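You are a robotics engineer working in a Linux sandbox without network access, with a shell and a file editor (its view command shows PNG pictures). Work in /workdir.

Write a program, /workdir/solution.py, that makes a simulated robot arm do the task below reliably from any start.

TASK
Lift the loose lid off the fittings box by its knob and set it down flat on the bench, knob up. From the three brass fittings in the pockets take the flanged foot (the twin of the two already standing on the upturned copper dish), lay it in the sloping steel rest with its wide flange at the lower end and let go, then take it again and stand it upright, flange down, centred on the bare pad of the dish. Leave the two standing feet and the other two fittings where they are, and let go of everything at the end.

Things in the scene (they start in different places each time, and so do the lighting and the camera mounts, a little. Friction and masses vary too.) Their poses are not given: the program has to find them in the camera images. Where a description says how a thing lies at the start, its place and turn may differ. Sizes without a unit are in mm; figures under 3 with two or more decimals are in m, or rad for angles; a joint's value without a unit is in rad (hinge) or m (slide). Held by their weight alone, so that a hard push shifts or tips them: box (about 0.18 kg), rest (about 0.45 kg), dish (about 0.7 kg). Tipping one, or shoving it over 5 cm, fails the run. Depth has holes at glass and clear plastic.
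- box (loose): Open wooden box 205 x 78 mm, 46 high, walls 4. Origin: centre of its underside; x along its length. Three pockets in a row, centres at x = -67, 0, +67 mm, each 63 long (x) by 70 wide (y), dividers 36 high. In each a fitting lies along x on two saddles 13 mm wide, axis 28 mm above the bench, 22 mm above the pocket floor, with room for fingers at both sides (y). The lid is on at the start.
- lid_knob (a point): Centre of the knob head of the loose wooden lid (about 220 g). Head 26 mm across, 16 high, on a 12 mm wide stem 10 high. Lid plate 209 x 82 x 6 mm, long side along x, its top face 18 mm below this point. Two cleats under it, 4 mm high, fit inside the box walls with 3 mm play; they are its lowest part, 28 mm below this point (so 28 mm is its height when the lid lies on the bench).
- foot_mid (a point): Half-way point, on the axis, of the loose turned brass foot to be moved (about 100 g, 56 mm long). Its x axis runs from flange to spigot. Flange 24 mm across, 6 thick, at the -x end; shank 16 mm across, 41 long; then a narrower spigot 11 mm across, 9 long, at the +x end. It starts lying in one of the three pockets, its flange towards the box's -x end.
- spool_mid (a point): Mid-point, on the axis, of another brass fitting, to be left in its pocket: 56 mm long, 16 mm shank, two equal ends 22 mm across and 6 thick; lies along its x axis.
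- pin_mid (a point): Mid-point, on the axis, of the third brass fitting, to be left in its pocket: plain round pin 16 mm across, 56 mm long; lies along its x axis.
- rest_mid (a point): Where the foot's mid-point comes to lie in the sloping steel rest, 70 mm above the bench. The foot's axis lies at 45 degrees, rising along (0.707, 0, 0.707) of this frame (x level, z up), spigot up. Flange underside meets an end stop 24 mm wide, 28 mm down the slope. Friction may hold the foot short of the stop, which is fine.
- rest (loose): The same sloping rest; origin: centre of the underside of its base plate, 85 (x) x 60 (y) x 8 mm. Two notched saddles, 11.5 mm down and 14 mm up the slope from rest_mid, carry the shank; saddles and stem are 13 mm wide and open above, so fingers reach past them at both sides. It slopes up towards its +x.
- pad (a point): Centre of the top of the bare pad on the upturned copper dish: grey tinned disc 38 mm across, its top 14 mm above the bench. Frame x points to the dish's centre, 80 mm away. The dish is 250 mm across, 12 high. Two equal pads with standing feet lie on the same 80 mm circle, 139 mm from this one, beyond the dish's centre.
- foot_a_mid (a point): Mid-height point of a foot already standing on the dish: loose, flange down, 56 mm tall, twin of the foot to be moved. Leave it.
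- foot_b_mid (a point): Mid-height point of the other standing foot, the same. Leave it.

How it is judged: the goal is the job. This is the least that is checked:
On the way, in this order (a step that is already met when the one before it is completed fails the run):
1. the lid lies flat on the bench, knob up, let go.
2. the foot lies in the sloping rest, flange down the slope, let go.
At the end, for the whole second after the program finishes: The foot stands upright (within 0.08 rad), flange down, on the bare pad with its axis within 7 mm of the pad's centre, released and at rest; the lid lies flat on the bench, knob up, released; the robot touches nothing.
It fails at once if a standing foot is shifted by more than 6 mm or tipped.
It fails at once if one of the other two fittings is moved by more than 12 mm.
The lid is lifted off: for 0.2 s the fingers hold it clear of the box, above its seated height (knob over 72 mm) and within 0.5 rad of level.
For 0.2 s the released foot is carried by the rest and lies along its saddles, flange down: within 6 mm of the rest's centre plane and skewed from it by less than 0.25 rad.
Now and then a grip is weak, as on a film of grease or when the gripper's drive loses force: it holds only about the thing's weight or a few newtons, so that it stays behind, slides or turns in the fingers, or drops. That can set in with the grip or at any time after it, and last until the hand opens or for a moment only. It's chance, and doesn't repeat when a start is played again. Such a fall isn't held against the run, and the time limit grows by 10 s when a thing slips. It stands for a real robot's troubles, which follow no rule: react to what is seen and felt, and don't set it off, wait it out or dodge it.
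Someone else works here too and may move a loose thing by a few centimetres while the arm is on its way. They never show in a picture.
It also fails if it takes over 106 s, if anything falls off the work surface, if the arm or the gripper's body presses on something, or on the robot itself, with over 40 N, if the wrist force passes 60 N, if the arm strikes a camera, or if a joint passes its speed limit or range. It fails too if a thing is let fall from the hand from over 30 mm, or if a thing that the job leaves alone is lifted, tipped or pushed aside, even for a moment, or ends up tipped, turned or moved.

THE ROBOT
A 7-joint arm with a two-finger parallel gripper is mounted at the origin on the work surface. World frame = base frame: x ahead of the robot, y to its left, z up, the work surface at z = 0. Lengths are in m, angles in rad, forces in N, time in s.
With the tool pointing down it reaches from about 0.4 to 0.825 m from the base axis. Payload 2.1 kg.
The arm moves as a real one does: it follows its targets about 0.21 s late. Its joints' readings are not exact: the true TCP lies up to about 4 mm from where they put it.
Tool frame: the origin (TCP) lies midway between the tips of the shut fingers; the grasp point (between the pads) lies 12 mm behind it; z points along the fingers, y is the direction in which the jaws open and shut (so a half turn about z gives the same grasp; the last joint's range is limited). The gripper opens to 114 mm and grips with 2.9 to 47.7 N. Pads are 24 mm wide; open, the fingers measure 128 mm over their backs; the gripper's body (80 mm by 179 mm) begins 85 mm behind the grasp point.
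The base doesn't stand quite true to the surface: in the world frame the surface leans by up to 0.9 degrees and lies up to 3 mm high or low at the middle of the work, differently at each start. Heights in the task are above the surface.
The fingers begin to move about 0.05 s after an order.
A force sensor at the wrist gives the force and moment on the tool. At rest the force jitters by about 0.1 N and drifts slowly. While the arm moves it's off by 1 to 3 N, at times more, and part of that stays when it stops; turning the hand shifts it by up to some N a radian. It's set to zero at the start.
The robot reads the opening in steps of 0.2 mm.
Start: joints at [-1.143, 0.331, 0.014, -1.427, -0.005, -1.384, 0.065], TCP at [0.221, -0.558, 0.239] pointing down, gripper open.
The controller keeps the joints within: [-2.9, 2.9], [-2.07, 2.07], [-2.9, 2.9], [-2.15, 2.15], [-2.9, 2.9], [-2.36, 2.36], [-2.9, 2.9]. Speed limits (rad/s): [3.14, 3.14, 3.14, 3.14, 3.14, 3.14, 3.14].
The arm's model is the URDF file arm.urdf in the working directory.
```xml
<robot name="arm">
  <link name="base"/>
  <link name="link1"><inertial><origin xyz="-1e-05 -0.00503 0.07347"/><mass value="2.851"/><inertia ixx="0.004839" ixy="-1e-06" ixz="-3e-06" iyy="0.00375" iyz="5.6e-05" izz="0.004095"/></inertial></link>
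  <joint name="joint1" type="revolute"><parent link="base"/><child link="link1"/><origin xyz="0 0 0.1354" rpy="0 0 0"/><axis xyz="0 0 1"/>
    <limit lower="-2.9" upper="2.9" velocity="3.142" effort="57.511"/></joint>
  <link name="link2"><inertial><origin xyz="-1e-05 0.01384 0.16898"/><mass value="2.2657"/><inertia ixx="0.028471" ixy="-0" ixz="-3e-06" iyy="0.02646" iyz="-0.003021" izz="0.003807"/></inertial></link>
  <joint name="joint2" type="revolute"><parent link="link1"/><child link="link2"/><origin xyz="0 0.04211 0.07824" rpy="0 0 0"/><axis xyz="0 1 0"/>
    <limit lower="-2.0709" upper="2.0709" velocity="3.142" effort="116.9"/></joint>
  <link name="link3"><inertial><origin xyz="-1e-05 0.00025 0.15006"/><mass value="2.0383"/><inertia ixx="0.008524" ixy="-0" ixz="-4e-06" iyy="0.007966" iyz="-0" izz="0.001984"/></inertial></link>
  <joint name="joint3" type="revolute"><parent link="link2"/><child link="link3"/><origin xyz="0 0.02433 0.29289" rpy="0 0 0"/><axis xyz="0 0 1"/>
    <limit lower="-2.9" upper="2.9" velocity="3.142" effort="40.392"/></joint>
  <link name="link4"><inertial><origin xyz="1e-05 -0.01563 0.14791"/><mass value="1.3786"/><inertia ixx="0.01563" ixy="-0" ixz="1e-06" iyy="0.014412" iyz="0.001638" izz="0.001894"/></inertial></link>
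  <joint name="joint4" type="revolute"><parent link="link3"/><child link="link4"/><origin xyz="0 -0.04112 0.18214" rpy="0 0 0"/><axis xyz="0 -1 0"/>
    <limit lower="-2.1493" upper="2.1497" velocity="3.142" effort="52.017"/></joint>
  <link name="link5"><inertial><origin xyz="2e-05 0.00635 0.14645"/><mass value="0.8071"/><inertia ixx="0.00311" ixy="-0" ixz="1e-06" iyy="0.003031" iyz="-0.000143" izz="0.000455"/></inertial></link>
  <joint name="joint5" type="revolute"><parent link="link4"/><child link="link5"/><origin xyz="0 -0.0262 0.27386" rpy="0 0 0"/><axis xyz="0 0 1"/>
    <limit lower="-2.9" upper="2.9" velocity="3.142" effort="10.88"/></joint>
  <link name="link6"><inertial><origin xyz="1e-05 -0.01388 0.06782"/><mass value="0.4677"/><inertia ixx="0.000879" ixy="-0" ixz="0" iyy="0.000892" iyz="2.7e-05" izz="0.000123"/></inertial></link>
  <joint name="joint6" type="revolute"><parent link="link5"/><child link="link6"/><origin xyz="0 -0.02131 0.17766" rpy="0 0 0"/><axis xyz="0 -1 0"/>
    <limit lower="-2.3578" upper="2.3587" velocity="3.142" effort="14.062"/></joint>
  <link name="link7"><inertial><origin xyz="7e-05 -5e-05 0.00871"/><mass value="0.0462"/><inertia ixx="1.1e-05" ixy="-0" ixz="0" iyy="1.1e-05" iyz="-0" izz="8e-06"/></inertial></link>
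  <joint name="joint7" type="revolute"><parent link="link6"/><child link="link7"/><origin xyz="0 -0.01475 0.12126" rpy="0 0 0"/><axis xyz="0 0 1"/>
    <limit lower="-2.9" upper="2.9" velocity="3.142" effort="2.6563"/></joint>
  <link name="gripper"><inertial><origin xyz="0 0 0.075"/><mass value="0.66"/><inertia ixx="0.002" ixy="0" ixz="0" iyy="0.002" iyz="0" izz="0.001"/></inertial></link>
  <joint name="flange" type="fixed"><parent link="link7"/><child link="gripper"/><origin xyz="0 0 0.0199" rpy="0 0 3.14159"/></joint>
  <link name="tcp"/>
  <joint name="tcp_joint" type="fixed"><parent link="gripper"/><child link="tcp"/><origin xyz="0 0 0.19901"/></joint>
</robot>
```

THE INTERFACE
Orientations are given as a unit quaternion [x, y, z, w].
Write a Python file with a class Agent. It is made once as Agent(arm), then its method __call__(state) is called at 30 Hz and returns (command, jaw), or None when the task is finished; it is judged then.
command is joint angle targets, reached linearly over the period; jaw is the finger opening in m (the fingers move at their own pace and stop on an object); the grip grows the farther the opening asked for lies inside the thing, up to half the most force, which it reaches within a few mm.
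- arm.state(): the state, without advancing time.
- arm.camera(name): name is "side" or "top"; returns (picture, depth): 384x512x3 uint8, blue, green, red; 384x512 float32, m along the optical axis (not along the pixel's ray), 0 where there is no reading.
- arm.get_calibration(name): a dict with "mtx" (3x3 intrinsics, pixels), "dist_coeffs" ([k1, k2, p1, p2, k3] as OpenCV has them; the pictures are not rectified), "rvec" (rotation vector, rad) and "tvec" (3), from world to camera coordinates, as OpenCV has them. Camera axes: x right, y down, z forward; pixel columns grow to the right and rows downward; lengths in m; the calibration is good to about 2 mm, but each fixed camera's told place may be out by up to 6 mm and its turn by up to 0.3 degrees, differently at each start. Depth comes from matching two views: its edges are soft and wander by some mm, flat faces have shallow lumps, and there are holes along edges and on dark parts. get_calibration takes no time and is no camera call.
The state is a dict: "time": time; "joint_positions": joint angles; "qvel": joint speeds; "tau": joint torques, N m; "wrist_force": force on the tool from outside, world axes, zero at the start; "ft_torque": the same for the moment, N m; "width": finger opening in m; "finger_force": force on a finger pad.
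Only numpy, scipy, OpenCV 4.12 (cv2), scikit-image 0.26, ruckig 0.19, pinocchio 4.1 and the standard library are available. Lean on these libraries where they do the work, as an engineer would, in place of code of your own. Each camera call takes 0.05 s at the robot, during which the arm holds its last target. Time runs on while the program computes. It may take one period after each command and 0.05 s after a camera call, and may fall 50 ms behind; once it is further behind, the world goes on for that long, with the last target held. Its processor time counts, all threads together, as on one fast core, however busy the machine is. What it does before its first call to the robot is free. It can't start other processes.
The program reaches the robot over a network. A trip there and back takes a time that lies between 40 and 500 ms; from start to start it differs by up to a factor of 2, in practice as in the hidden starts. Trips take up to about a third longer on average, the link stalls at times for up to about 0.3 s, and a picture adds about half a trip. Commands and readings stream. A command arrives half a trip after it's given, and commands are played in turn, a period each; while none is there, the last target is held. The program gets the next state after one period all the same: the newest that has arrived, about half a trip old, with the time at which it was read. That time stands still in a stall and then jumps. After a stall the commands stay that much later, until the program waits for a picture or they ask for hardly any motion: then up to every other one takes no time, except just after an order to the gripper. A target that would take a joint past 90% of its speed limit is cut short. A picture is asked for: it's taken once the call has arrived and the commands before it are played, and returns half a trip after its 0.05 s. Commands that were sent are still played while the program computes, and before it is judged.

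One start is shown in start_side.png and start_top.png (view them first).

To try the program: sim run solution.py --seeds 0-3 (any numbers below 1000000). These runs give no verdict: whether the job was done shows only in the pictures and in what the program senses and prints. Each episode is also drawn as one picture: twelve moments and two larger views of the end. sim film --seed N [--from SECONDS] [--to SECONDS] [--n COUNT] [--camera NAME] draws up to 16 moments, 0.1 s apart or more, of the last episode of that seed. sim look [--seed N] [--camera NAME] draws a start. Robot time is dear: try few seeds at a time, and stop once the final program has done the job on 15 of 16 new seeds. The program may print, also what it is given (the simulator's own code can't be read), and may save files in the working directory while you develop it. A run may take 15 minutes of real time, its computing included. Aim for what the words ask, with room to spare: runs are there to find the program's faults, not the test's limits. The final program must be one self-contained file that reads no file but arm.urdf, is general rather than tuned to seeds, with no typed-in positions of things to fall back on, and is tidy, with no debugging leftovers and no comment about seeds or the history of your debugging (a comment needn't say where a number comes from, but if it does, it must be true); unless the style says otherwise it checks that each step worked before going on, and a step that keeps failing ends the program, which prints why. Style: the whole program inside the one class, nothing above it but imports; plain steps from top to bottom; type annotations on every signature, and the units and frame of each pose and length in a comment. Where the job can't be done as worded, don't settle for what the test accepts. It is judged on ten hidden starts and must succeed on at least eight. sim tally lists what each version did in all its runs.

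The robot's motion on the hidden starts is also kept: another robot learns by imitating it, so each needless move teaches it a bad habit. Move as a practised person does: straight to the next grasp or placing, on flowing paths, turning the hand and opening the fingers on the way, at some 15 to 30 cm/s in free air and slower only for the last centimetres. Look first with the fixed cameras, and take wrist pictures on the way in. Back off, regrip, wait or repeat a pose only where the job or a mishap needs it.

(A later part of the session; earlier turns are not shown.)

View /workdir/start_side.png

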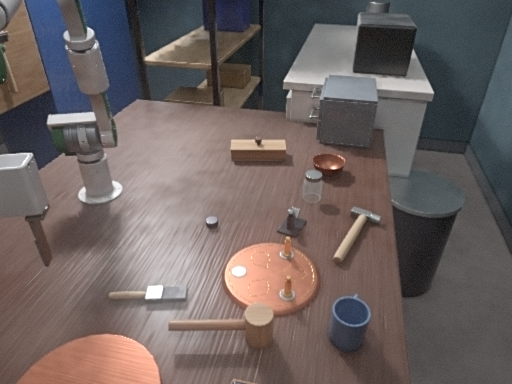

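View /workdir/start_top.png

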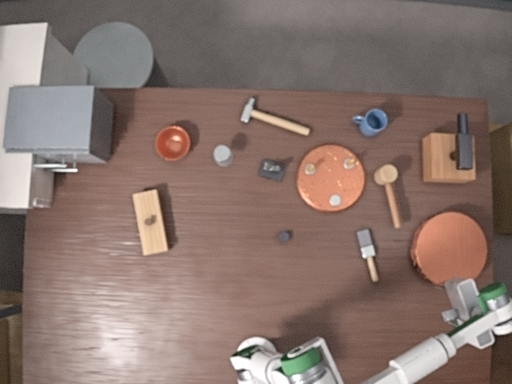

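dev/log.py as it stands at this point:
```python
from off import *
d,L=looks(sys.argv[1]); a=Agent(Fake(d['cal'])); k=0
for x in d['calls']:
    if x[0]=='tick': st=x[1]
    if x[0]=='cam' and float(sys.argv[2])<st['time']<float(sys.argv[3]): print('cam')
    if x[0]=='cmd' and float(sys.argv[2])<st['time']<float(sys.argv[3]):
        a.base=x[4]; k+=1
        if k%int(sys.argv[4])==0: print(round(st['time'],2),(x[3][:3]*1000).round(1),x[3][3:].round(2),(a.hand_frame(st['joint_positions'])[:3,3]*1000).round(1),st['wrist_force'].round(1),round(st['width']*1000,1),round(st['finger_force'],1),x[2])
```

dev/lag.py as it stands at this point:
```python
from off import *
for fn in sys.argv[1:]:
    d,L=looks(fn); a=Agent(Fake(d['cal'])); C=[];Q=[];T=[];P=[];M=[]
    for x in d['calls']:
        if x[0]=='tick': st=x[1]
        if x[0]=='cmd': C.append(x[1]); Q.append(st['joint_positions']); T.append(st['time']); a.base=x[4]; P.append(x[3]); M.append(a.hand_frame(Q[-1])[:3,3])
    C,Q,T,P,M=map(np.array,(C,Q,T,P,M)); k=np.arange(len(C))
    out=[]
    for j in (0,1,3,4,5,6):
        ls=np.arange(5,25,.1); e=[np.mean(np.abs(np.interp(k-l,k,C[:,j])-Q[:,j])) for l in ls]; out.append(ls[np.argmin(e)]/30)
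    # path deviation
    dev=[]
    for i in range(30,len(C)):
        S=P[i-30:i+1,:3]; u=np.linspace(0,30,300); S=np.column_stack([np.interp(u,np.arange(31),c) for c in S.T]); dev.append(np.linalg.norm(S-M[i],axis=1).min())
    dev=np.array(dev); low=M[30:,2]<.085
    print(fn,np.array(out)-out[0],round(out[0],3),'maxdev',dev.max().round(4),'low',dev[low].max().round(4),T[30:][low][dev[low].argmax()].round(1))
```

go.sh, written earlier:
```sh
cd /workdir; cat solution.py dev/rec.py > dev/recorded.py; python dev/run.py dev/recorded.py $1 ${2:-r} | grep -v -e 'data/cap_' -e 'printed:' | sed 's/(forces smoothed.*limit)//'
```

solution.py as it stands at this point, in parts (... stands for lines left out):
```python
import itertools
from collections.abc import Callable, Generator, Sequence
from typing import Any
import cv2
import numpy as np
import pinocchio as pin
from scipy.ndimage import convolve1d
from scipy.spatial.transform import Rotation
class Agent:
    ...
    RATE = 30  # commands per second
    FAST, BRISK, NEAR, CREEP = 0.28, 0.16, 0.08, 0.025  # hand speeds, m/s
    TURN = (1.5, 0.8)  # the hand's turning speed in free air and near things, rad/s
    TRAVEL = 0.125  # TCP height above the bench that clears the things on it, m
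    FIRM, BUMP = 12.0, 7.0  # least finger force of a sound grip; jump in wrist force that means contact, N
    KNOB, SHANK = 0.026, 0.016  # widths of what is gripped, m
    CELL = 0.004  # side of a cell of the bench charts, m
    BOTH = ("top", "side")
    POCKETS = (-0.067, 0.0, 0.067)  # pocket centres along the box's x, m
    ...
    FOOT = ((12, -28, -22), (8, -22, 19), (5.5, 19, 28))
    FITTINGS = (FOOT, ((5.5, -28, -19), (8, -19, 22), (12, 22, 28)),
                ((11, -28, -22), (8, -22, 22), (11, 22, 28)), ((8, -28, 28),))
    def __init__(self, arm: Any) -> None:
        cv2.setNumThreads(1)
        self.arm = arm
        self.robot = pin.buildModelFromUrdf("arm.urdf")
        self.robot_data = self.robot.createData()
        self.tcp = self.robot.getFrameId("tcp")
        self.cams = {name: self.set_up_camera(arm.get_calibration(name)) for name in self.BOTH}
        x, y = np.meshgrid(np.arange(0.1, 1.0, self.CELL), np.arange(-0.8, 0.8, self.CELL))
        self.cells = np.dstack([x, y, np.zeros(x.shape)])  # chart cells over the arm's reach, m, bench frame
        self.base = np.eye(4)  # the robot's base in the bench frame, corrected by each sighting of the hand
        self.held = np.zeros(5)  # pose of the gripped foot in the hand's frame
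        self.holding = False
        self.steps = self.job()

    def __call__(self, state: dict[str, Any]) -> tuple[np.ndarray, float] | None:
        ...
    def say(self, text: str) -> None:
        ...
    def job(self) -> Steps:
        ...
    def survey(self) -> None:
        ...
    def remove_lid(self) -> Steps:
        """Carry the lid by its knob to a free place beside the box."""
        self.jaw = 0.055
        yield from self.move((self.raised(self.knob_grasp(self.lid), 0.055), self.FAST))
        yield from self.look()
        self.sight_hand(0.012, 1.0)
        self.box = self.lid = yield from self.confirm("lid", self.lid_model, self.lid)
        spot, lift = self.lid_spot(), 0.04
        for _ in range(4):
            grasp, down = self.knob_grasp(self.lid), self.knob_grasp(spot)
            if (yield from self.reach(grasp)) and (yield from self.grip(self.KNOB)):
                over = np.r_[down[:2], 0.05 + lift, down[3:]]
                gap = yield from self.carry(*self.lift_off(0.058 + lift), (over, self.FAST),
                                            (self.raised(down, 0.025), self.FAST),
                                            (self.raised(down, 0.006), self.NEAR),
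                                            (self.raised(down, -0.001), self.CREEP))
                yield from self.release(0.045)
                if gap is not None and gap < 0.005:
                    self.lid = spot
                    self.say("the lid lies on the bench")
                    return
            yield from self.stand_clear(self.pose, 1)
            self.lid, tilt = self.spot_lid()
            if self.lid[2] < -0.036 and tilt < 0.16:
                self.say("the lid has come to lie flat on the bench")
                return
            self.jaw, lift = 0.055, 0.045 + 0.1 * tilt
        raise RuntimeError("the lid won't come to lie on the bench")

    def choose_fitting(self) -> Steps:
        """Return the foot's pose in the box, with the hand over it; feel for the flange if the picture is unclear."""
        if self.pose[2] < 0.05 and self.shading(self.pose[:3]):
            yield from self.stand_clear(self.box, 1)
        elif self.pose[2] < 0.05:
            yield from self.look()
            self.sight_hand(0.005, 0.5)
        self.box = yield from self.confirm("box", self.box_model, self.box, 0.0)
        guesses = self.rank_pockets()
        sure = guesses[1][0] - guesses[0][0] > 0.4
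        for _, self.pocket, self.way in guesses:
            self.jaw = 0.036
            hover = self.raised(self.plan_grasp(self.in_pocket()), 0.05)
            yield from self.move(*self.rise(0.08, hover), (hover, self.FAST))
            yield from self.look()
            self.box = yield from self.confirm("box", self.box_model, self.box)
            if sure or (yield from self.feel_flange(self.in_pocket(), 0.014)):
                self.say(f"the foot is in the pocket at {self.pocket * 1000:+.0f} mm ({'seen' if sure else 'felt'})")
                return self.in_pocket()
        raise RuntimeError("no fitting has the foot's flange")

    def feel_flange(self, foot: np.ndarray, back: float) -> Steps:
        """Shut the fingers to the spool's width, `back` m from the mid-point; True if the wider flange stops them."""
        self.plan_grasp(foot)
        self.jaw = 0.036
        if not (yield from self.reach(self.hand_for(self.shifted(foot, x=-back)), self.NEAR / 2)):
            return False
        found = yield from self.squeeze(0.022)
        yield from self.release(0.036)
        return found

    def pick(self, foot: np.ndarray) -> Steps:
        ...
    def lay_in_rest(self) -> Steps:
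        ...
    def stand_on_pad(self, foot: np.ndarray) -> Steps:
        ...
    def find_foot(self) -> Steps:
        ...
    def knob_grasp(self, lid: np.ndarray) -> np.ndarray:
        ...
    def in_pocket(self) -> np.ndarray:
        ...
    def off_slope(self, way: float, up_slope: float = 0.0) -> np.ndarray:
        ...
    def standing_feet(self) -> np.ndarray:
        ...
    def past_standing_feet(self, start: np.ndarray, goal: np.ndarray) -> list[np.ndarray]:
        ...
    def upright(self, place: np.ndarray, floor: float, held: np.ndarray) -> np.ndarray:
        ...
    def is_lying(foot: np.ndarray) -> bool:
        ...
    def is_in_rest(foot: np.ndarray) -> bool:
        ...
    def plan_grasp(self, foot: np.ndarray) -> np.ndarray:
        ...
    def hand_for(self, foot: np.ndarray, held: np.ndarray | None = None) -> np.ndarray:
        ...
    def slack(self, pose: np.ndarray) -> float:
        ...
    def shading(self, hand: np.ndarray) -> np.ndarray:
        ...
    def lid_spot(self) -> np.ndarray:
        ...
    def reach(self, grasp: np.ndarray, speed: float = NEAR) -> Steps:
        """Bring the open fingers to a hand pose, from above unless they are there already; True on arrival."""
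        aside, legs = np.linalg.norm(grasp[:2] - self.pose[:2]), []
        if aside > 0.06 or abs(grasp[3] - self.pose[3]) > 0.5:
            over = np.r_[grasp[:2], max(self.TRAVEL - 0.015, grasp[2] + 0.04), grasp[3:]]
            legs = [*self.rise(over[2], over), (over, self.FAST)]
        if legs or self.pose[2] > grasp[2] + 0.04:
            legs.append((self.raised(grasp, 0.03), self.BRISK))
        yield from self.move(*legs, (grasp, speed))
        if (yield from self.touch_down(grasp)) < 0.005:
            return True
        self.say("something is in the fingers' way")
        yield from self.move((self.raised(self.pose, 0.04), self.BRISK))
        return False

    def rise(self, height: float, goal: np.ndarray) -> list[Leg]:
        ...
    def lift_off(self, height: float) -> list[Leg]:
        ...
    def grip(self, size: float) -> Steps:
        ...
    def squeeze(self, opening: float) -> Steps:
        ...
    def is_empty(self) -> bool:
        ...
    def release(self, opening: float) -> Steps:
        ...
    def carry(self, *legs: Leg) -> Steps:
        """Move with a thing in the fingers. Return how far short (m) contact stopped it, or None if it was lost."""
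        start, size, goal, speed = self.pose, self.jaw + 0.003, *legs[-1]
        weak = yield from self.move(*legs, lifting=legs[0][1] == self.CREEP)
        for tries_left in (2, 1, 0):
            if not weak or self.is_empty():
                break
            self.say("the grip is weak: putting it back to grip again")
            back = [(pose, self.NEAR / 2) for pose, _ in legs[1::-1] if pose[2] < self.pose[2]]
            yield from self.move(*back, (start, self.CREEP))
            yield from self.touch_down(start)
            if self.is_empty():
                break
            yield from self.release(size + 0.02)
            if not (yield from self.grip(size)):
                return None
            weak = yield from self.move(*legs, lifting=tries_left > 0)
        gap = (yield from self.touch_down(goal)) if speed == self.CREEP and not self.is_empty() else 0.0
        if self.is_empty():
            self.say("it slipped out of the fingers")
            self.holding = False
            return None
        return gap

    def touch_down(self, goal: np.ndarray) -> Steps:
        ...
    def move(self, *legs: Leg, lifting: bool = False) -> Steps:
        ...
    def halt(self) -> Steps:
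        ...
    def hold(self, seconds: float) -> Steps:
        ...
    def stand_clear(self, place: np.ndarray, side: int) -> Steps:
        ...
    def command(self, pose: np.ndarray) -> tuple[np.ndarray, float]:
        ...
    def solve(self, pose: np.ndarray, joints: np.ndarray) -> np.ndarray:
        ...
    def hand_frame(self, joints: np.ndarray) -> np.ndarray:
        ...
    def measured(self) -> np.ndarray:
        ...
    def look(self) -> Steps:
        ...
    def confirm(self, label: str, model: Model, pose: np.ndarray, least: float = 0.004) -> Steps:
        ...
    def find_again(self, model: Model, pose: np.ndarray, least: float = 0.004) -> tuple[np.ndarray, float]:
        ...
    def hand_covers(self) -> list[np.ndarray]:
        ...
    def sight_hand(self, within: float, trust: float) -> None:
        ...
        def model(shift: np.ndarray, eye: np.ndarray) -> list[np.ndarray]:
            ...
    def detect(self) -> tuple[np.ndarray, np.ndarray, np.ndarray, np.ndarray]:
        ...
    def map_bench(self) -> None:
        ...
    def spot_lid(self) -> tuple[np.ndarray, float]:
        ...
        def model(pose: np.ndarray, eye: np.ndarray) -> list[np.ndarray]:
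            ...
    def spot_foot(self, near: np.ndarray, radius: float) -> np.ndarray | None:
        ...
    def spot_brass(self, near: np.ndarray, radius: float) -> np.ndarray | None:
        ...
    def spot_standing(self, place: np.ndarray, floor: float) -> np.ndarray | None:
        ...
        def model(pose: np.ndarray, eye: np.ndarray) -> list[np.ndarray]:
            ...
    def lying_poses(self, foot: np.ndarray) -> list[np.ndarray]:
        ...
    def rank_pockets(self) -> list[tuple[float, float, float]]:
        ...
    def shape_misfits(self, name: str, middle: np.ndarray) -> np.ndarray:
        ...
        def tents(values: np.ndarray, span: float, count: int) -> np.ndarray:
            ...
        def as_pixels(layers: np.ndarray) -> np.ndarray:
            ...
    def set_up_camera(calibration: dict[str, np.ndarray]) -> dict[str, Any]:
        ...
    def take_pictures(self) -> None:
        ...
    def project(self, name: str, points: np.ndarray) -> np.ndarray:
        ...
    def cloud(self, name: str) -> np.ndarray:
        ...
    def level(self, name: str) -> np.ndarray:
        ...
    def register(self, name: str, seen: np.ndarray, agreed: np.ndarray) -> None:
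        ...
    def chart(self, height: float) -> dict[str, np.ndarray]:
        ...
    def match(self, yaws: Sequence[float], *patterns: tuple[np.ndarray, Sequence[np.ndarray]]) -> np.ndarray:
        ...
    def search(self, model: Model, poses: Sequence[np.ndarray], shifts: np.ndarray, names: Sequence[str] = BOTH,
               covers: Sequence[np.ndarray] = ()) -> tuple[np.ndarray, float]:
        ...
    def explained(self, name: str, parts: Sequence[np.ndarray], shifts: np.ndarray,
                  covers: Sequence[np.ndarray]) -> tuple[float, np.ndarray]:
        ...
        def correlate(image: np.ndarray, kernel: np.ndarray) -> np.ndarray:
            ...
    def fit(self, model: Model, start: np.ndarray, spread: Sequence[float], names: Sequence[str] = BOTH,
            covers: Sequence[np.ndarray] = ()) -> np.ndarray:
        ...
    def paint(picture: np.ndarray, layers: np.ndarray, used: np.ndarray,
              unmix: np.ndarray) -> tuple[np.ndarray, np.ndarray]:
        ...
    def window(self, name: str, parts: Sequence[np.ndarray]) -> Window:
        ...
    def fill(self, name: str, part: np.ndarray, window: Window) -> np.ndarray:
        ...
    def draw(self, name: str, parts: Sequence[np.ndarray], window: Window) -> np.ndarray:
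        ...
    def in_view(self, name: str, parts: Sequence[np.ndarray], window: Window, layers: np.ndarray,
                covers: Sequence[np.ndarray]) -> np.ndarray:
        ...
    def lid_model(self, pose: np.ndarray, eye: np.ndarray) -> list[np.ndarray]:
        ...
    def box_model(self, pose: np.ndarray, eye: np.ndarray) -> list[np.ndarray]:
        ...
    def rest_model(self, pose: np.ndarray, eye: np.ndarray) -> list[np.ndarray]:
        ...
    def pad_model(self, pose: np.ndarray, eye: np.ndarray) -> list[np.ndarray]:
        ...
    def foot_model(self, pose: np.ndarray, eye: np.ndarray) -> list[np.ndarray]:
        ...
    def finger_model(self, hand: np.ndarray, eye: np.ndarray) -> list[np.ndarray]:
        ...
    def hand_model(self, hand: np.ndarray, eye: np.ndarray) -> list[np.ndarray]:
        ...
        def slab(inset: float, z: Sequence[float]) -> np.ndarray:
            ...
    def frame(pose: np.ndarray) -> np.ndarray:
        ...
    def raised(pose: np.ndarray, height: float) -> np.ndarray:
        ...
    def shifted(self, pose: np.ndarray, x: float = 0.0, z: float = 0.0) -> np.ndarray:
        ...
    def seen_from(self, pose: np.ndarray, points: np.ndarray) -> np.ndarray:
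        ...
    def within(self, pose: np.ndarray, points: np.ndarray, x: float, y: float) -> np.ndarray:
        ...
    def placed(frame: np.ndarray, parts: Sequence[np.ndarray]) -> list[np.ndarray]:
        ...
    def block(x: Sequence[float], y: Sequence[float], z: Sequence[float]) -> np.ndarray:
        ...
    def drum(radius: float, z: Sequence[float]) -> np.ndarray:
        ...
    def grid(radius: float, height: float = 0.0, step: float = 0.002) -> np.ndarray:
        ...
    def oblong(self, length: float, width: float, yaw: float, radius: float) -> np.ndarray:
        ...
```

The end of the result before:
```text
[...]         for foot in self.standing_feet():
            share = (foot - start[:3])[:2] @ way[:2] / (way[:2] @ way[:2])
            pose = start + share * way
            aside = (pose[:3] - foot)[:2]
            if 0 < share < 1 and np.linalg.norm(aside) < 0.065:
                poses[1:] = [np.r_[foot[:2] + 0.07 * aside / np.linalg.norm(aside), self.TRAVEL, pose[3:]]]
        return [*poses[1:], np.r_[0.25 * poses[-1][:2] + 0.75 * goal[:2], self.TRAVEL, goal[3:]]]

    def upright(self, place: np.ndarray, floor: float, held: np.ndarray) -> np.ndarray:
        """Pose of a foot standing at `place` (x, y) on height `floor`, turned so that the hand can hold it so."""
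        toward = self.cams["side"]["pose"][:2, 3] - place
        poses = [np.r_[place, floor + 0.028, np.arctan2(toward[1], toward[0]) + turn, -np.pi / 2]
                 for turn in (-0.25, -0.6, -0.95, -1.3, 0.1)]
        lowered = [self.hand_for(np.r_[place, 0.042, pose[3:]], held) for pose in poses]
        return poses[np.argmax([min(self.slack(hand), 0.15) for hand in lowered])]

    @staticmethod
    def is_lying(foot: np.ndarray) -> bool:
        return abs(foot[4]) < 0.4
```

```bash
cd /workdir && export OMP_NUM_THREADS=1 && python - <<'E'
s=open('solution.py').read()
def R(a,b):
    global s
    assert s.count(a)==1,a
    s=s.replace(a,b)
def between(a,b,new):
    global s
    i=s.index(a); j=s.index(b,i); s=s[:i]+new+s[j:]
between("            self.jaw = 0.036\n            hover =","        raise RuntimeError(\"no fitting",'''            if sure or (yield from self.feel_flange(self.in_pocket(), 0.014)):
                self.say(f"the foot is in the pocket at {self.pocket * 1000:+.0f} mm ({'seen' if sure else 'felt'})")
                return self.in_pocket()
            yield from self.move(*self.rise(0.08, self.pose))
''')
R("Return the foot's pose in the box, with the hand over it; feel","Return the foot's pose in the box; feel")
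R("            yield from self.move(*self.rise(0.08, self.pose))\n","            yield from self.move((np.r_[self.pose[:2], 0.075, self.pose[3:]], self.BRISK))\n")
R('''            legs = [*self.rise(over[2], over), (over, self.FAST)]''','''            legs = [*self.rise(over[2] - 0.015, over), (over, self.FAST)]''')
R("max(self.TRAVEL - 0.015, grasp[2] + 0.04)","max(self.TRAVEL - 0.02, grasp[2] + 0.04)")
s=''.join(l for l in s.splitlines(True) if 'DBG' not in l)
R("        self.holding = False\n        self.steps","        self.holding = False\n        self.jaw = 0.055  # finger opening asked for, m\n        self.steps")
R('''beside the box."""
        self.jaw = 0.055
''','''beside the box."""
''')
open('solution.py','w').write(s)
E
awk 'length>120' solution.py; python -m pyflakes solution.py 2>/dev/null; sed -n '12,60p;295,530p' solution.py
```

```bash
cd /workdir && export OMP_NUM_THREADS=1; bash dev/go.sh 29,37,43-46 d; python dev/log.py d43 10.5 15 3 | cut -c1-120; python dev/lag.py d29 d37 d43 d44 d45 d46; sim tally | tail -2
```

```text
class Agent:
    """Lid off the box, foot from the box to the sloping rest, foot from the rest to the bare pad.

    Units and frames, unless a comment says otherwise: lengths in m, angles in rad, forces in N.
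    The bench frame is the base frame levelled so that the bench is z = 0 as the cameras see it.
    A pose is [x, y, z, yaw, pitch] in the bench frame: a turn about z, then about the new y.
    The hand's frame has its origin at the TCP, y along the jaws and z from the tips to the wrist.
    The foot's frame has its origin at its mid-point and x from flange to spigot.
    Box, lid, rest, dish and pad poses lie at z = 0; a lid that is off its seat has z = its rise.
    """

    Steps = Generator[tuple[np.ndarray, float], None, Any]  # yields one (joints, jaw) per period
    Leg = tuple[np.ndarray, float]  # hand pose to head for, and speed in m/s
    Model = Callable[[np.ndarray, np.ndarray], list[np.ndarray]]  # pose, eye -> convex parts, nearest first
    Window = tuple[slice, slice]  # rows and columns of a picture

    RATE = 30  # commands per second
    FAST, BRISK, NEAR, CREEP = 0.28, 0.16, 0.08, 0.025  # hand speeds, m/s
    TURN = (1.5, 0.8)  # the hand's turning speed in free air and near things, rad/s
    TRAVEL = 0.125  # TCP height above the bench that clears the things on it, m
    FIRM, BUMP = 12.0, 7.0  # least finger force of a sound grip; jump in wrist force that means contact, N
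    KNOB, SHANK = 0.026, 0.016  # widths of what is gripped, m
    CELL = 0.004  # side of a cell of the bench charts, m
    BOTH = ("top", "side")
    POCKETS = (-0.067, 0.0, 0.067)  # pocket centres along the box's x, m
    # Turned shapes as (radius, start, end) along their own x, mm: foot, foot reversed, spool, pin.
    FOOT = ((12, -28, -22), (8, -22, 19), (5.5, 19, 28))
    FITTINGS = (FOOT, ((5.5, -28, -19), (8, -19, 22), (12, 22, 28)),
                ((11, -28, -22), (8, -22, 22), (11, 22, 28)), ((8, -28, 28),))

    def __init__(self, arm: Any) -> None:
        cv2.setNumThreads(1)
        self.arm = arm
        self.robot = pin.buildModelFromUrdf("arm.urdf")
        self.robot_data = self.robot.createData()
        self.tcp = self.robot.getFrameId("tcp")
        self.cams = {name: self.set_up_camera(arm.get_calibration(name)) for name in self.BOTH}
        x, y = np.meshgrid(np.arange(0.1, 1.0, self.CELL), np.arange(-0.8, 0.8, self.CELL))
        self.cells = np.dstack([x, y, np.zeros(x.shape)])  # chart cells over the arm's reach, m, bench frame
        self.base = np.eye(4)  # the robot's base in the bench frame, corrected by each sighting of the hand
        self.held = np.zeros(5)  # pose of the gripped foot in the hand's frame
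        self.holding = False
        self.jaw = 0.055  # finger opening asked for, m
        self.steps = self.job()

    def __call__(self, state: dict[str, Any]) -> tuple[np.ndarray, float] | None:
        self.state = state
        try:
            return next(self.steps, None)
    def is_lying(foot: np.ndarray) -> bool:
        return abs(foot[4]) < 0.4

    @staticmethod
    def is_in_rest(foot: np.ndarray) -> bool:
        return -1.2 < foot[4] < -0.4

    def plan_grasp(self, foot: np.ndarray) -> np.ndarray:
        """Choose how far the hand leans along the foot so that the arm has room; return the hand's pose."""
        if self.is_lying(foot):
            leans, along, depth, poses = (0.17, 0.3, 0.44, 0.0), -0.002, 0.006, [foot, self.off_slope(0)]
            if foot[2] < 0.024:
                leans, depth = (0.0, 0.17, 0.3, 0.44), 0.005
        else:
            leans, along, depth, poses = (1.13, 0.96, 0.79, 1.3), 0.0, 0.012, [foot]
        holds = [self.shifted(np.array([0, 0, depth, 0, pitch]), x=-along)
                 for lean in leans for pitch in (-lean, np.pi + lean)]
        scores = []
        for held in holds:
            hands = [self.hand_for(pose, held) for pose in poses]
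            room = min(0.12, *(self.slack(self.raised(hand, up)) for hand in hands for up in (0, 0.05)))
            long_turn = abs(hands[0][3] - self.pose[3]) + abs(hands[-1][3] - hands[0][3]) / 2 > 3.0
            scores.append(room - 0.1 * long_turn)
        self.held = holds[np.argmax(scores)]
        return self.hand_for(foot)

    def hand_for(self, foot: np.ndarray, held: np.ndarray | None = None) -> np.ndarray:
        """Hand pose that brings the foot, at pose `held` in the hand's frame, to pose `foot`."""
        held = self.held if held is None else held
        yaw, pitch = (foot[3], foot[4]) if held[4] < np.pi / 2 else (foot[3] + np.pi, np.pi - foot[4])
        azimuth = np.arctan2(foot[1], foot[0])
        hand = np.r_[foot[:3], azimuth + (yaw - azimuth + np.pi) % (2 * np.pi) - np.pi, pitch - held[4]]
        return self.shifted(hand, -held[0], -held[2])

    def slack(self, pose: np.ndarray) -> float:
        """How far, in rad, the joints stay from their limits and from a straight elbow or wrist at a hand pose."""
        azimuth = np.arctan2(pose[1], pose[0])
        joints = np.array([azimuth, 0.5, 0, -1.4, 0, -1.2, azimuth - pose[3]])
        for _ in range(3):
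            joints = self.solve(pose, joints)
        miss = np.linalg.norm(self.hand_frame(joints)[:3, 3] - pose[:3])
        return min(*(self.robot.upperPositionLimit - np.abs(joints)), -0.35 - joints[3], -0.3 - joints[5]) - 10 * miss

    def shading(self, hand: np.ndarray) -> np.ndarray:
        """How many parts of the arm hide the pockets from the top camera, for low TCP positions (..., 3)."""
        eye, count = self.cams["top"]["pose"][:3, 3], 0
        # Hand, wrist and forearm: share of the way from the base, height and radius of the shade in m.
        for share, height, radius in ((1.0, 0.17, 0.08), (1.0, 0.36, 0.12), (0.8, 0.45, 0.12), (0.6, 0.55, 0.12)):
            part = hand * [share, share, 0] + [0, 0, height]
            shade = self.seen_from(self.box, eye + (part - eye) * (eye[2] - 0.03) / (eye[2] - height))
            count = count + (np.hypot((np.abs(shade[..., 0]) - 0.09).clip(0), shade[..., 1]) < radius)
        return count

    def lid_spot(self) -> np.ndarray:
        """Pose for the lid on free bench near the box, if possible where the arm leaves the pockets in view."""
        speck = np.ones((2, 2))
        taken = cv2.morphologyEx((self.heights > 0.009).astype(np.float32), cv2.MORPH_OPEN, speck)
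        taken[self.within(self.box, self.cells, 0.105, 0.042)] = 1
        for thing, radius in ((self.rest, 0.09), (self.dish, 0.16)):
            taken[np.linalg.norm(self.cells - thing[:3], axis=2) < radius] = 1
        tall = cv2.morphologyEx((self.heights > 0.1).astype(np.uint8), cv2.MORPH_OPEN, speck)
        reach = np.linalg.norm(self.cells, axis=2)
        usable = (cv2.distanceTransform(1 - tall, cv2.DIST_L2, 3) * self.CELL > 0.13) & (reach > 0.43) & (reach < 0.77)
        cost = np.linalg.norm(self.cells - self.box[:3], axis=2) + 0.15 * self.shading(self.cells)
        best, spot = np.inf, None
        for turn in (0.0, -0.3, 0.3, -0.6, 0.6):
            footprint = self.oblong(0.26, 0.134, self.box[3] + turn, 0.16)
            costs = np.where(usable & (cv2.filter2D(taken, -1, footprint) < 0.5), cost + 0.1 * abs(turn), np.inf)
            if costs.min() < best:
                best = costs.min()
                spot = np.r_[self.cells.reshape(-1, 3)[costs.argmin(), :2], -0.042, self.box[3] + turn, 0]
        if spot is None:
            raise RuntimeError("there is no free place on the bench for the lid")
        return spot

    # ------------------------------------------------------------------ moving and gripping

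    def reach(self, grasp: np.ndarray, speed: float = NEAR) -> Steps:
        """Bring the open fingers to a hand pose, from above unless they are there already; True on arrival."""
        aside, legs = np.linalg.norm(grasp[:2] - self.pose[:2]), []
        if aside > 0.06 or abs(grasp[3] - self.pose[3]) > 0.5:
            over = np.r_[grasp[:2], max(self.TRAVEL - 0.02, grasp[2] + 0.04), grasp[3:]]
            legs = [*self.rise(over[2] - 0.015, over), (over, self.FAST)]
        if legs or self.pose[2] > grasp[2] + 0.04:
            legs.append((self.raised(grasp, 0.03), self.BRISK))
        yield from self.move(*legs, (grasp, speed))
        if (yield from self.touch_down(grasp)) < 0.005:
            return True
        self.say("something is in the fingers' way")
        yield from self.move((self.raised(self.pose, 0.04), self.BRISK))
        return False

    def rise(self, height: float, goal: np.ndarray) -> list[Leg]:
        """A leg straight up to TCP height `height` that starts the turn towards `goal`, if the hand is low."""
        if self.pose[2] > height - 0.015:
            return []
        turn = 0.2 * (goal - self.pose)[3:] * (not self.within(self.box, self.pose[:3], 0.11, 0.045))
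        return [(np.r_[self.pose[:2], height, self.pose[3:] + turn], self.FAST)]

    def lift_off(self, height: float) -> list[Leg]:
        """Legs that start gently and lift straight up to TCP height `height`."""
        return [(self.raised(self.pose, 0.003), self.CREEP), (self.raised(self.pose, 0.018), self.NEAR),
                (np.r_[self.pose[:2], height, self.pose[3:]], self.FAST)]

    def grip(self, size: float) -> Steps:
        """Shut the fingers to 3 mm under `size` m; True if they stop on something of that size."""
        self.holding = (yield from self.squeeze(size - 0.003)) and self.state["width"] < size + 0.0025
        if not self.holding:
            self.say(f"the fingers shut to {self.state['width'] * 1000:.1f} mm, not {size * 1000:.0f} mm")
            yield from self.release(size + 0.022)
        return self.holding

    def squeeze(self, opening: float) -> Steps:
        """Shut the fingers to `opening` m; True if something stops them. A faint force is given time to grow."""
        self.jaw, pressed = opening, 0.0
        for _ in range(2 * self.RATE):
            yield self.command(self.pose)
            pressed += (self.state["finger_force"] > 2.0) / self.RATE
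            if self.is_empty() or self.state["finger_force"] > self.FIRM or pressed > 0.3:
                break
        return not self.is_empty()

    def is_empty(self) -> bool:
        """Whether the fingers have come all the way to the opening asked for."""
        return self.state["width"] < self.jaw + 0.0004

    def release(self, opening: float) -> Steps:
        """Open the fingers to `opening` m and wait until they are well on their way."""
        self.holding, self.jaw = False, opening
        for _ in range(2 * self.RATE):
            yield self.command(self.pose)
            if self.state["width"] > opening - 0.01:
                return

    def carry(self, *legs: Leg) -> Steps:
        """Move with a thing in the fingers. Return how far short (m) contact stopped it, or None if it was lost."""
        start, size, goal, speed = self.pose, self.jaw + 0.003, *legs[-1]
        weak = yield from self.move(*legs, lifting=legs[0][1] == self.CREEP)
        for tries_left in (2, 1, 0):
            if not weak or self.is_empty():
                break
            self.say("the grip is weak: putting it back to grip again")
            back = [(pose, self.NEAR / 2) for pose, _ in legs[1::-1] if pose[2] < self.pose[2]]
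            yield from self.move(*back, (start, self.CREEP))
            yield from self.touch_down(start)
            if self.is_empty():
                break
            yield from self.release(size + 0.02)
            if not (yield from self.grip(size)):
                return None
            weak = yield from self.move(*legs, lifting=tries_left > 0)
        gap = (yield from self.touch_down(goal)) if speed == self.CREEP and not self.is_empty() else 0.0
        if self.is_empty():
            self.say("it slipped out of the fingers")
            self.holding = False
            return None
        return gap

    def touch_down(self, goal: np.ndarray) -> Steps:
        """Wait for the TCP to arrive, and ease off if it stalls or presses; return its distance from `goal`, m."""
        began = moved = self.state["time"]
        last, usual = self.measured(), self.state["wrist_force"][2]
        while np.linalg.norm(self.measured() - self.pose[:3]) > 0.0035:
            now = self.state["time"]
            if np.linalg.norm(self.measured() - last) > 0.0004:
                moved, last = now, self.measured()
            stalled = max(began + 0.7, moved + 0.35) < now or now > began + 2.0
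            if stalled or self.state["wrist_force"][2] > usual + self.BUMP:
                yield from self.halt()
                break
            yield self.command(self.pose)
        return float(np.linalg.norm(self.measured() - goal[:3]))

    def move(self, *legs: Leg, lifting: bool = False) -> Steps:
        """Run through the legs with rounded corners; stop on contact or when the thing in the fingers is lost.

        With `lifting`, also stop and return True if the grip weakens while the thing can still be put back.
        """
        poses = np.array([self.pose] + [pose for pose, _ in legs])
        hops = np.diff(poses, axis=0)
        speeds = np.array([speed for _, speed in legs])
        spans = np.maximum(np.linalg.norm(hops[:, :3], axis=1) / speeds,
                           np.linalg.norm(hops[:, 3:], axis=1) / np.where(speeds > self.NEAR, *self.TURN))
        ticks = np.r_[0, np.cumsum(spans + 1e-6)] * self.RATE
        path = np.column_stack([np.interp(np.arange(-6, ticks[-1] + 7), ticks, column) for column in poses.T])
        blend = np.hanning(15)
        usual = self.state["wrist_force"]
        for pose in convolve1d(path, blend / blend.sum(), axis=0, mode="nearest")[1:]:
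            yield self.command(pose)
            jump = self.state["wrist_force"] - usual
            usual = usual + 0.05 * jump
            arriving = speeds[-1] <= self.NEAR and np.linalg.norm(self.measured() - poses[-1, :3]) < 0.045
            bump = arriving and jump[2] > 0 and np.linalg.norm(jump) > self.BUMP
            weak = lifting and self.state["finger_force"] < self.FIRM and np.linalg.norm((pose - poses[0])[:2]) < 0.02
            if bump or weak or (self.holding and self.is_empty()):
                yield from self.halt()
                if bump and speeds.max() > self.CREEP and self.state["wrist_force"][2] < usual[2] + 2.5:
                    yield from self.move((poses[-1], self.CREEP))  # the force has gone again: feel the way on
                return weak
        return False

    def halt(self) -> Steps:
        """Stop and wait for the arm to follow. A hand on its way down is called back to where it was last read."""
        start, lag = self.pose, self.measured() - self.pose[:3]
        way = np.r_[lag, 0, 0] if lag[2] > 0.7 * np.linalg.norm(lag[:2]) else 2.5 * self.stride
        for share in (0.35, 0.65, 0.85, 0.95, 1.0):
            yield self.command(start + share * way)
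        yield from self.hold(0.45)

    def hold(self, seconds: float) -> Steps:
        for _ in range(round(seconds * self.RATE)):
            yield self.command(self.pose)

    def stand_clear(self, place: np.ndarray, side: int) -> Steps:
        """Swing the empty hand to the left (1) or right (-1) of `place` (x, y, ...) and look."""
        self.holding, self.jaw = False, max(self.jaw, 0.04)
        azimuth = np.clip(np.arctan2(place[1], place[0]) + 0.6 * side, -0.9, 1.45)
        yaw = np.clip(self.pose[3], azimuth - 2.2, azimuth + 2.2)
        clear = np.array([0.5 * np.cos(azimuth), 0.5 * np.sin(azimuth), 0.16, yaw, 0.0])
        yield from self.move(*self.rise(self.TRAVEL, self.pose), (clear, self.FAST))
        yield from self.look()

    def command(self, pose: np.ndarray) -> tuple[np.ndarray, float]:
        """Joint targets and jaw opening for a hand pose."""
        self.fresh = False  # whether the last pictures still show the present
        self.stride, self.pose, self.joints = pose - self.pose, pose, self.solve(pose, self.joints)
        return self.joints, self.jaw

    def solve(self, pose: np.ndarray, joints: np.ndarray) -> np.ndarray:
        """Inverse kinematics for a hand pose, from `joints`; the third joint stays, which keeps the elbow up."""
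        goal, joints, used = self.frame(pose), joints.copy(), [0, 1, 3, 4, 5, 6]
        for _ in range(4):
            hand = self.hand_frame(joints)
            error = np.array([goal[:3, 3] - hand[:3, 3], pin.log3(goal[:3, :3] @ hand[:3, :3].T)]) @ self.base[:3, :3]
            jacobian = pin.computeFrameJacobian(
                self.robot, self.robot_data, joints, self.tcp, pin.LOCAL_WORLD_ALIGNED)[:, used]
```

```text
seed 29: ran (33.05 s, 1.17 s of it while the program computed)
  peaks : {'wrist_N': 5.76, 'joint_speed': 0.58}
     10.4 s  the lid lies on the bench
     14.9 s  the foot is in the pocket at +0 mm (felt)
     22.0 s  the foot lies in the rest
     31.6 s  the foot stands 4.7 mm from the pad's centre
seed 37: ran (30.03 s, 1.27 s of it while the program computed)
  peaks : {'wrist_N': 3.49, 'joint_speed': 0.58}
      9.8 s  the lid lies on the bench
     10.6 s  the foot is in the pocket at +67 mm (seen)
     19.5 s  the foot lies in the rest
     28.6 s  the foot stands 2.3 mm from the pad's centre
seed 43: ran (30.94 s, 1.32 s of it while the program computed)
  peaks : {'wrist_N': 9.88, 'joint_speed': 0.59}
      9.7 s  the lid lies on the bench
     10.5 s  the foot is in the pocket at +67 mm (seen)
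     19.6 s  the foot lies in the rest
     29.5 s  the foot stands 1.5 mm from the pad's centre
seed 44: ran (29.37 s, 1.21 s of it while the program computed)
  peaks : {'wrist_N': 3.39, 'joint_speed': 0.6}
      9.4 s  the lid lies on the bench
     10.1 s  the foot is in the pocket at +67 mm (seen)
     18.8 s  the foot lies in the rest
     28.0 s  the foot stands 2.7 mm from the pad's centre
seed 45: ran (31.58 s, 1.26 s of it while the program computed)
  peaks : {'wrist_N': 4.88, 'joint_speed': 0.56}
     10.4 s  the lid lies on the bench
     11.3 s  the foot is in the pocket at +0 mm (seen)
     20.8 s  the foot lies in the rest
     30.1 s  the foot stands 3.8 mm from the pad's centre
seed 46: ran (28.64 s, 1.24 s of it while the program computed)
  peaks : {'wrist_N': 6.18, 'joint_speed': 0.56}
      9.3 s  the lid lies on the bench
     10.0 s  the foot is in the pocket at -67 mm (seen)
     18.5 s  the foot lies in the rest
     27.2 s  the foot stands 3.8 mm from the pad's centre
seed 29 drawn, picture: /workdir/pics/film_67_29.png
seed 37 drawn, picture: /workdir/pics/film_67_37.png
seed 43 drawn, picture: /workdir/pics/film_67_43.png
seed 44 drawn, picture: /workdir/pics/film_67_44.png
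seed 45 drawn, picture: /workdir/pics/film_67_45.png
seed 46 drawn, picture: /workdir/pics/film_67_46.png
6 run

10.79 [348.5 497.2  17.3] [-1.2  0. ] [348.4 497.   14.4] [ 0.2  0.2 -0.3] 45.0 0.0 0.036
10.91 [348.5 497.2  29.4] [-1.14  0.01] [348.4 497.   14.4] [ 0.1  0.3 -0.2] 44.5 0.0 0.036
11.0 [348.6 497.   51.8] [-1.05  0.02] [348.4 497.   14.4] [ 0.1  0.2 -0.2] 37.7 0.0 0.036
11.11 [350.9 494.8  74.8] [-0.93  0.03] [347.7 496.4  14.4] [ 0.2 -0.2 -0.2] 36.1 0.0 0.036
11.2 [358.1 487.8  88.2] [-0.79  0.04] [346.1 495.1  17.7] [-0.1  0.  -0.9] 36.1 0.0 0.036
11.3 [369.7 476.6  92.8] [-0.65  0.06] [345.1 493.8  30.1] [-1.4 -1.5 -1.4] 36.1 0.0 0.036
11.4 [382.6 464.1  94.7] [-0.5   0.08] [345.9 494.1  49. ] [-0.3 -0.8  0.5] 36.1 0.0 0.036
11.51 [395.6 451.5  96.5] [-0.35  0.09] [349.3 491.8  68. ] [-1.3  0.7  0.5] 36.1 0.0 0.036
11.59 [408.6 439.   98.2] [-0.2   0.11] [355.7 485.9  77.9] [-1.   1.4  0.6] 36.1 0.0 0.036
11.71 [421.5 426.4 100. ] [-0.05  0.12] [367.9 474.   85.5] [-2.   0.7  1.2] 36.1 0.0 0.036
11.81 [434.5 413.9 101.8] [0.1  0.14] [380.3 462.8  90.5] [-2.3 -1.2  0.3] 36.1 0.0 0.036
11.89 [446.4 402.3 102.2] [0.23 0.16] [391.9 453.8  93.9] [-2.6 -0.4 -0.5] 36.1 0.0 0.036
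11.99 [454.6 394.4  97.3] [0.33 0.17] [405.8 441.5  96.3] [-2.3 -0.6 -2. ] 36.1 0.0 0.036
12.08 [457.6 391.5  85.5] [0.36 0.17] [418.5 429.4  98. ] [-2.   0.3  1. ] 36.1 0.0 0.036
12.2 [457.9 391.2  70.2] [0.37 0.17] [433.  415.7  99.5] [-0.2 -0.6  1.3] 36.1 0.0 0.036
12.31 [457.9 391.2  56.3] [0.37 0.17] [444.5 404.8  97.8] [-0.4 -0.5  0.4] 36.1 0.0 0.036
12.4 [457.9 391.2  45.5] [0.37 0.17] [451.  398.6  92. ] [-1.2 -0.3  0.8] 36.1 0.0 0.036
12.51 [457.9 391.2  37. ] [0.37 0.17] [455.5 395.5  81.2] [-1.4  0.2  0.9] 36.1 0.0 0.036
12.61 [457.9 391.2  29.6] [0.37 0.17] [457.6 394.4  69.3] [-1.  -0.1  0.4] 36.1 0.0 0.036
12.7 [457.9 391.2  24.4] [0.37 0.17] [457.8 393.3  57.9] [-2.4 -0.2 -0.2] 36.1 0.0 0.036
12.81 [457.9 391.2  22.3] [0.37 0.17] [457.9 392.4  46.4] [-1.4 -0.2 -0.5] 36.1 0.0 0.036
12.91 [457.9 391.2  22.1] [0.37 0.17] [458.  391.9  37.6] [-1.5  0.1  0.1] 36.1 0.0 0.036
12.99 [457.9 391.2  22.1] [0.37 0.17] [458.  391.6  31.6] [-0.9 -0.1 -0.2] 36.1 0.0 0.036
13.09 [457.9 391.2  22.1] [0.37 0.17] [458.  391.4  26.6] [-1.7  0.1 -0.1] 36.1 0.0 0.036
13.19 [457.9 391.2  22.1] [0.37 0.17] [458.  391.3  24.1] [-1.4 -0.2  0.1] 36.1 0.0 0.013000000000000001
13.28 [457.9 391.2  22.1] [0.37 0.17] [458.1 391.3  23.1] [-1.8 -0.1  0.2] 36.1 0.0 0.013000000000000001
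13.41 [457.9 391.2  22.1] [0.37 0.17] [458.1 391.3  22.5] [-1.4 -0.2  0.3] 29.6 0.0 0.013000000000000001
13.51 [457.9 391.2  22.1] [0.37 0.17] [458.2 391.   22.4] [-1.3 -1.   0.5] 17.5 0.4 0.013000000000000001
13.59 [457.9 391.2  22.2] [0.37 0.17] [458.4 390.5  22.3] [-1.2 -1.   0.8] 15.4 23.8 0.013000000000000001
13.7 [457.9 391.2  23.1] [0.37 0.17] [458.4 390.5  22.3] [-1.  -1.   0.6] 15.4 23.8 0.013000000000000001
13.81 [457.9 391.2  26.1] [0.37 0.17] [458.4 390.5  22.2] [-1.  -0.8  0.9] 15.4 23.8 0.013000000000000001
13.91 [457.9 391.2  32.7] [0.37 0.17] [458.4 390.5  22.2] [-1.1 -0.8  1.1] 15.4 23.8 0.013000000000000001
14.01 [457.9 391.2  45.7] [0.37 0.17] [458.4 390.5  22.2] [-0.8 -0.7  0.8] 15.4 23.8 0.013000000000000001
14.11 [457.9 391.2  67.1] [0.37 0.17] [457.1 390.1  22.4] [-0.9 -0.7  0.4] 15.4 23.8 0.013000000000000001
14.21 [458.4 390.4  93. ] [0.36 0.17] [455.2 389.2  25.2] [-2.   0.7 -1.2] 15.4 23.8 0.013000000000000001
14.31 [462.4 384.1 113.4] [0.33 0.16] [455.7 389.4  35.5] [-2.  -0.9 -2. ] 15.4 23.8 0.013000000000000001
14.41 [472.2 368.6 122.5] [0.25 0.12] [456.9 390.1  52.9] [-1.3 -0.7 -1. ] 15.4 23.8 0.013000000000000001
14.51 [486.2 346.4 123.5] [0.13 0.08] [457.5 390.6  74.4] [-1.4 -0.7 -0.2] 15.4 23.8 0.013000000000000001
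14.61 [501.2 322.7 122.7] [0.   0.03] [458.4 389.9  94.9] [-2.6  1.7  0.7] 15.4 23.8 0.013000000000000001
14.71 [516.1 299.  121.9] [-0.13 -0.01] [466.2 381.8 110.9] [-1.1  1.2  0.8] 15.4 23.8 0.013000000000000001
14.81 [531.1 275.4 121.1] [-0.25 -0.06] [476.7 366.4 119.5] [-0.2  1.5 -0.9] 15.4 23.8 0.013000000000000001
14.91 [546.  251.7 120.3] [-0.38 -0.11] [489.8 345.8 122.7] [-2.9 -0.1 -0.8] 15.4 23.8 0.013000000000000001
14.99 [560.9 228.  119.5] [-0.51 -0.15] [502.  326.6 123.5] [-1.8  1.  -0. ] 15.4 23.8 0.013000000000000001
d29 [ 0.     0.007  0.01   0.003 -0.003 -0.007] 0.42 maxdev 0.0077 low 0.0069 12.4
d37 [ 0.     0.007  0.007  0.    -0.007 -0.007] 0.403 maxdev 0.0091 low 0.0091 11.8
d43 [ 0.     0.     0.01   0.033 -0.013 -0.013] 0.427 maxdev 0.0151 low 0.0087 11.6
d44 [0.    0.03  0.05  0.137 0.063 0.007] 0.38 maxdev 0.0088 low 0.0088 11.2
d45 [0.    0.013 0.013 0.01  0.01  0.   ] 0.443 maxdev 0.0088 low 0.0088 12.4
d46 [ 0.     0.007  0.007 -0.003 -0.007 -0.01 ] 0.37 maxdev 0.0084 low 0.0073 12.0
version 16, dev/recorded.py: 6 runs, on seeds 29,37,43-46; peak wrist force 10 N, highest fall 1 mm, largest shift of a thing to be left alone 2 mm
The program as it stands hasn't run.
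```

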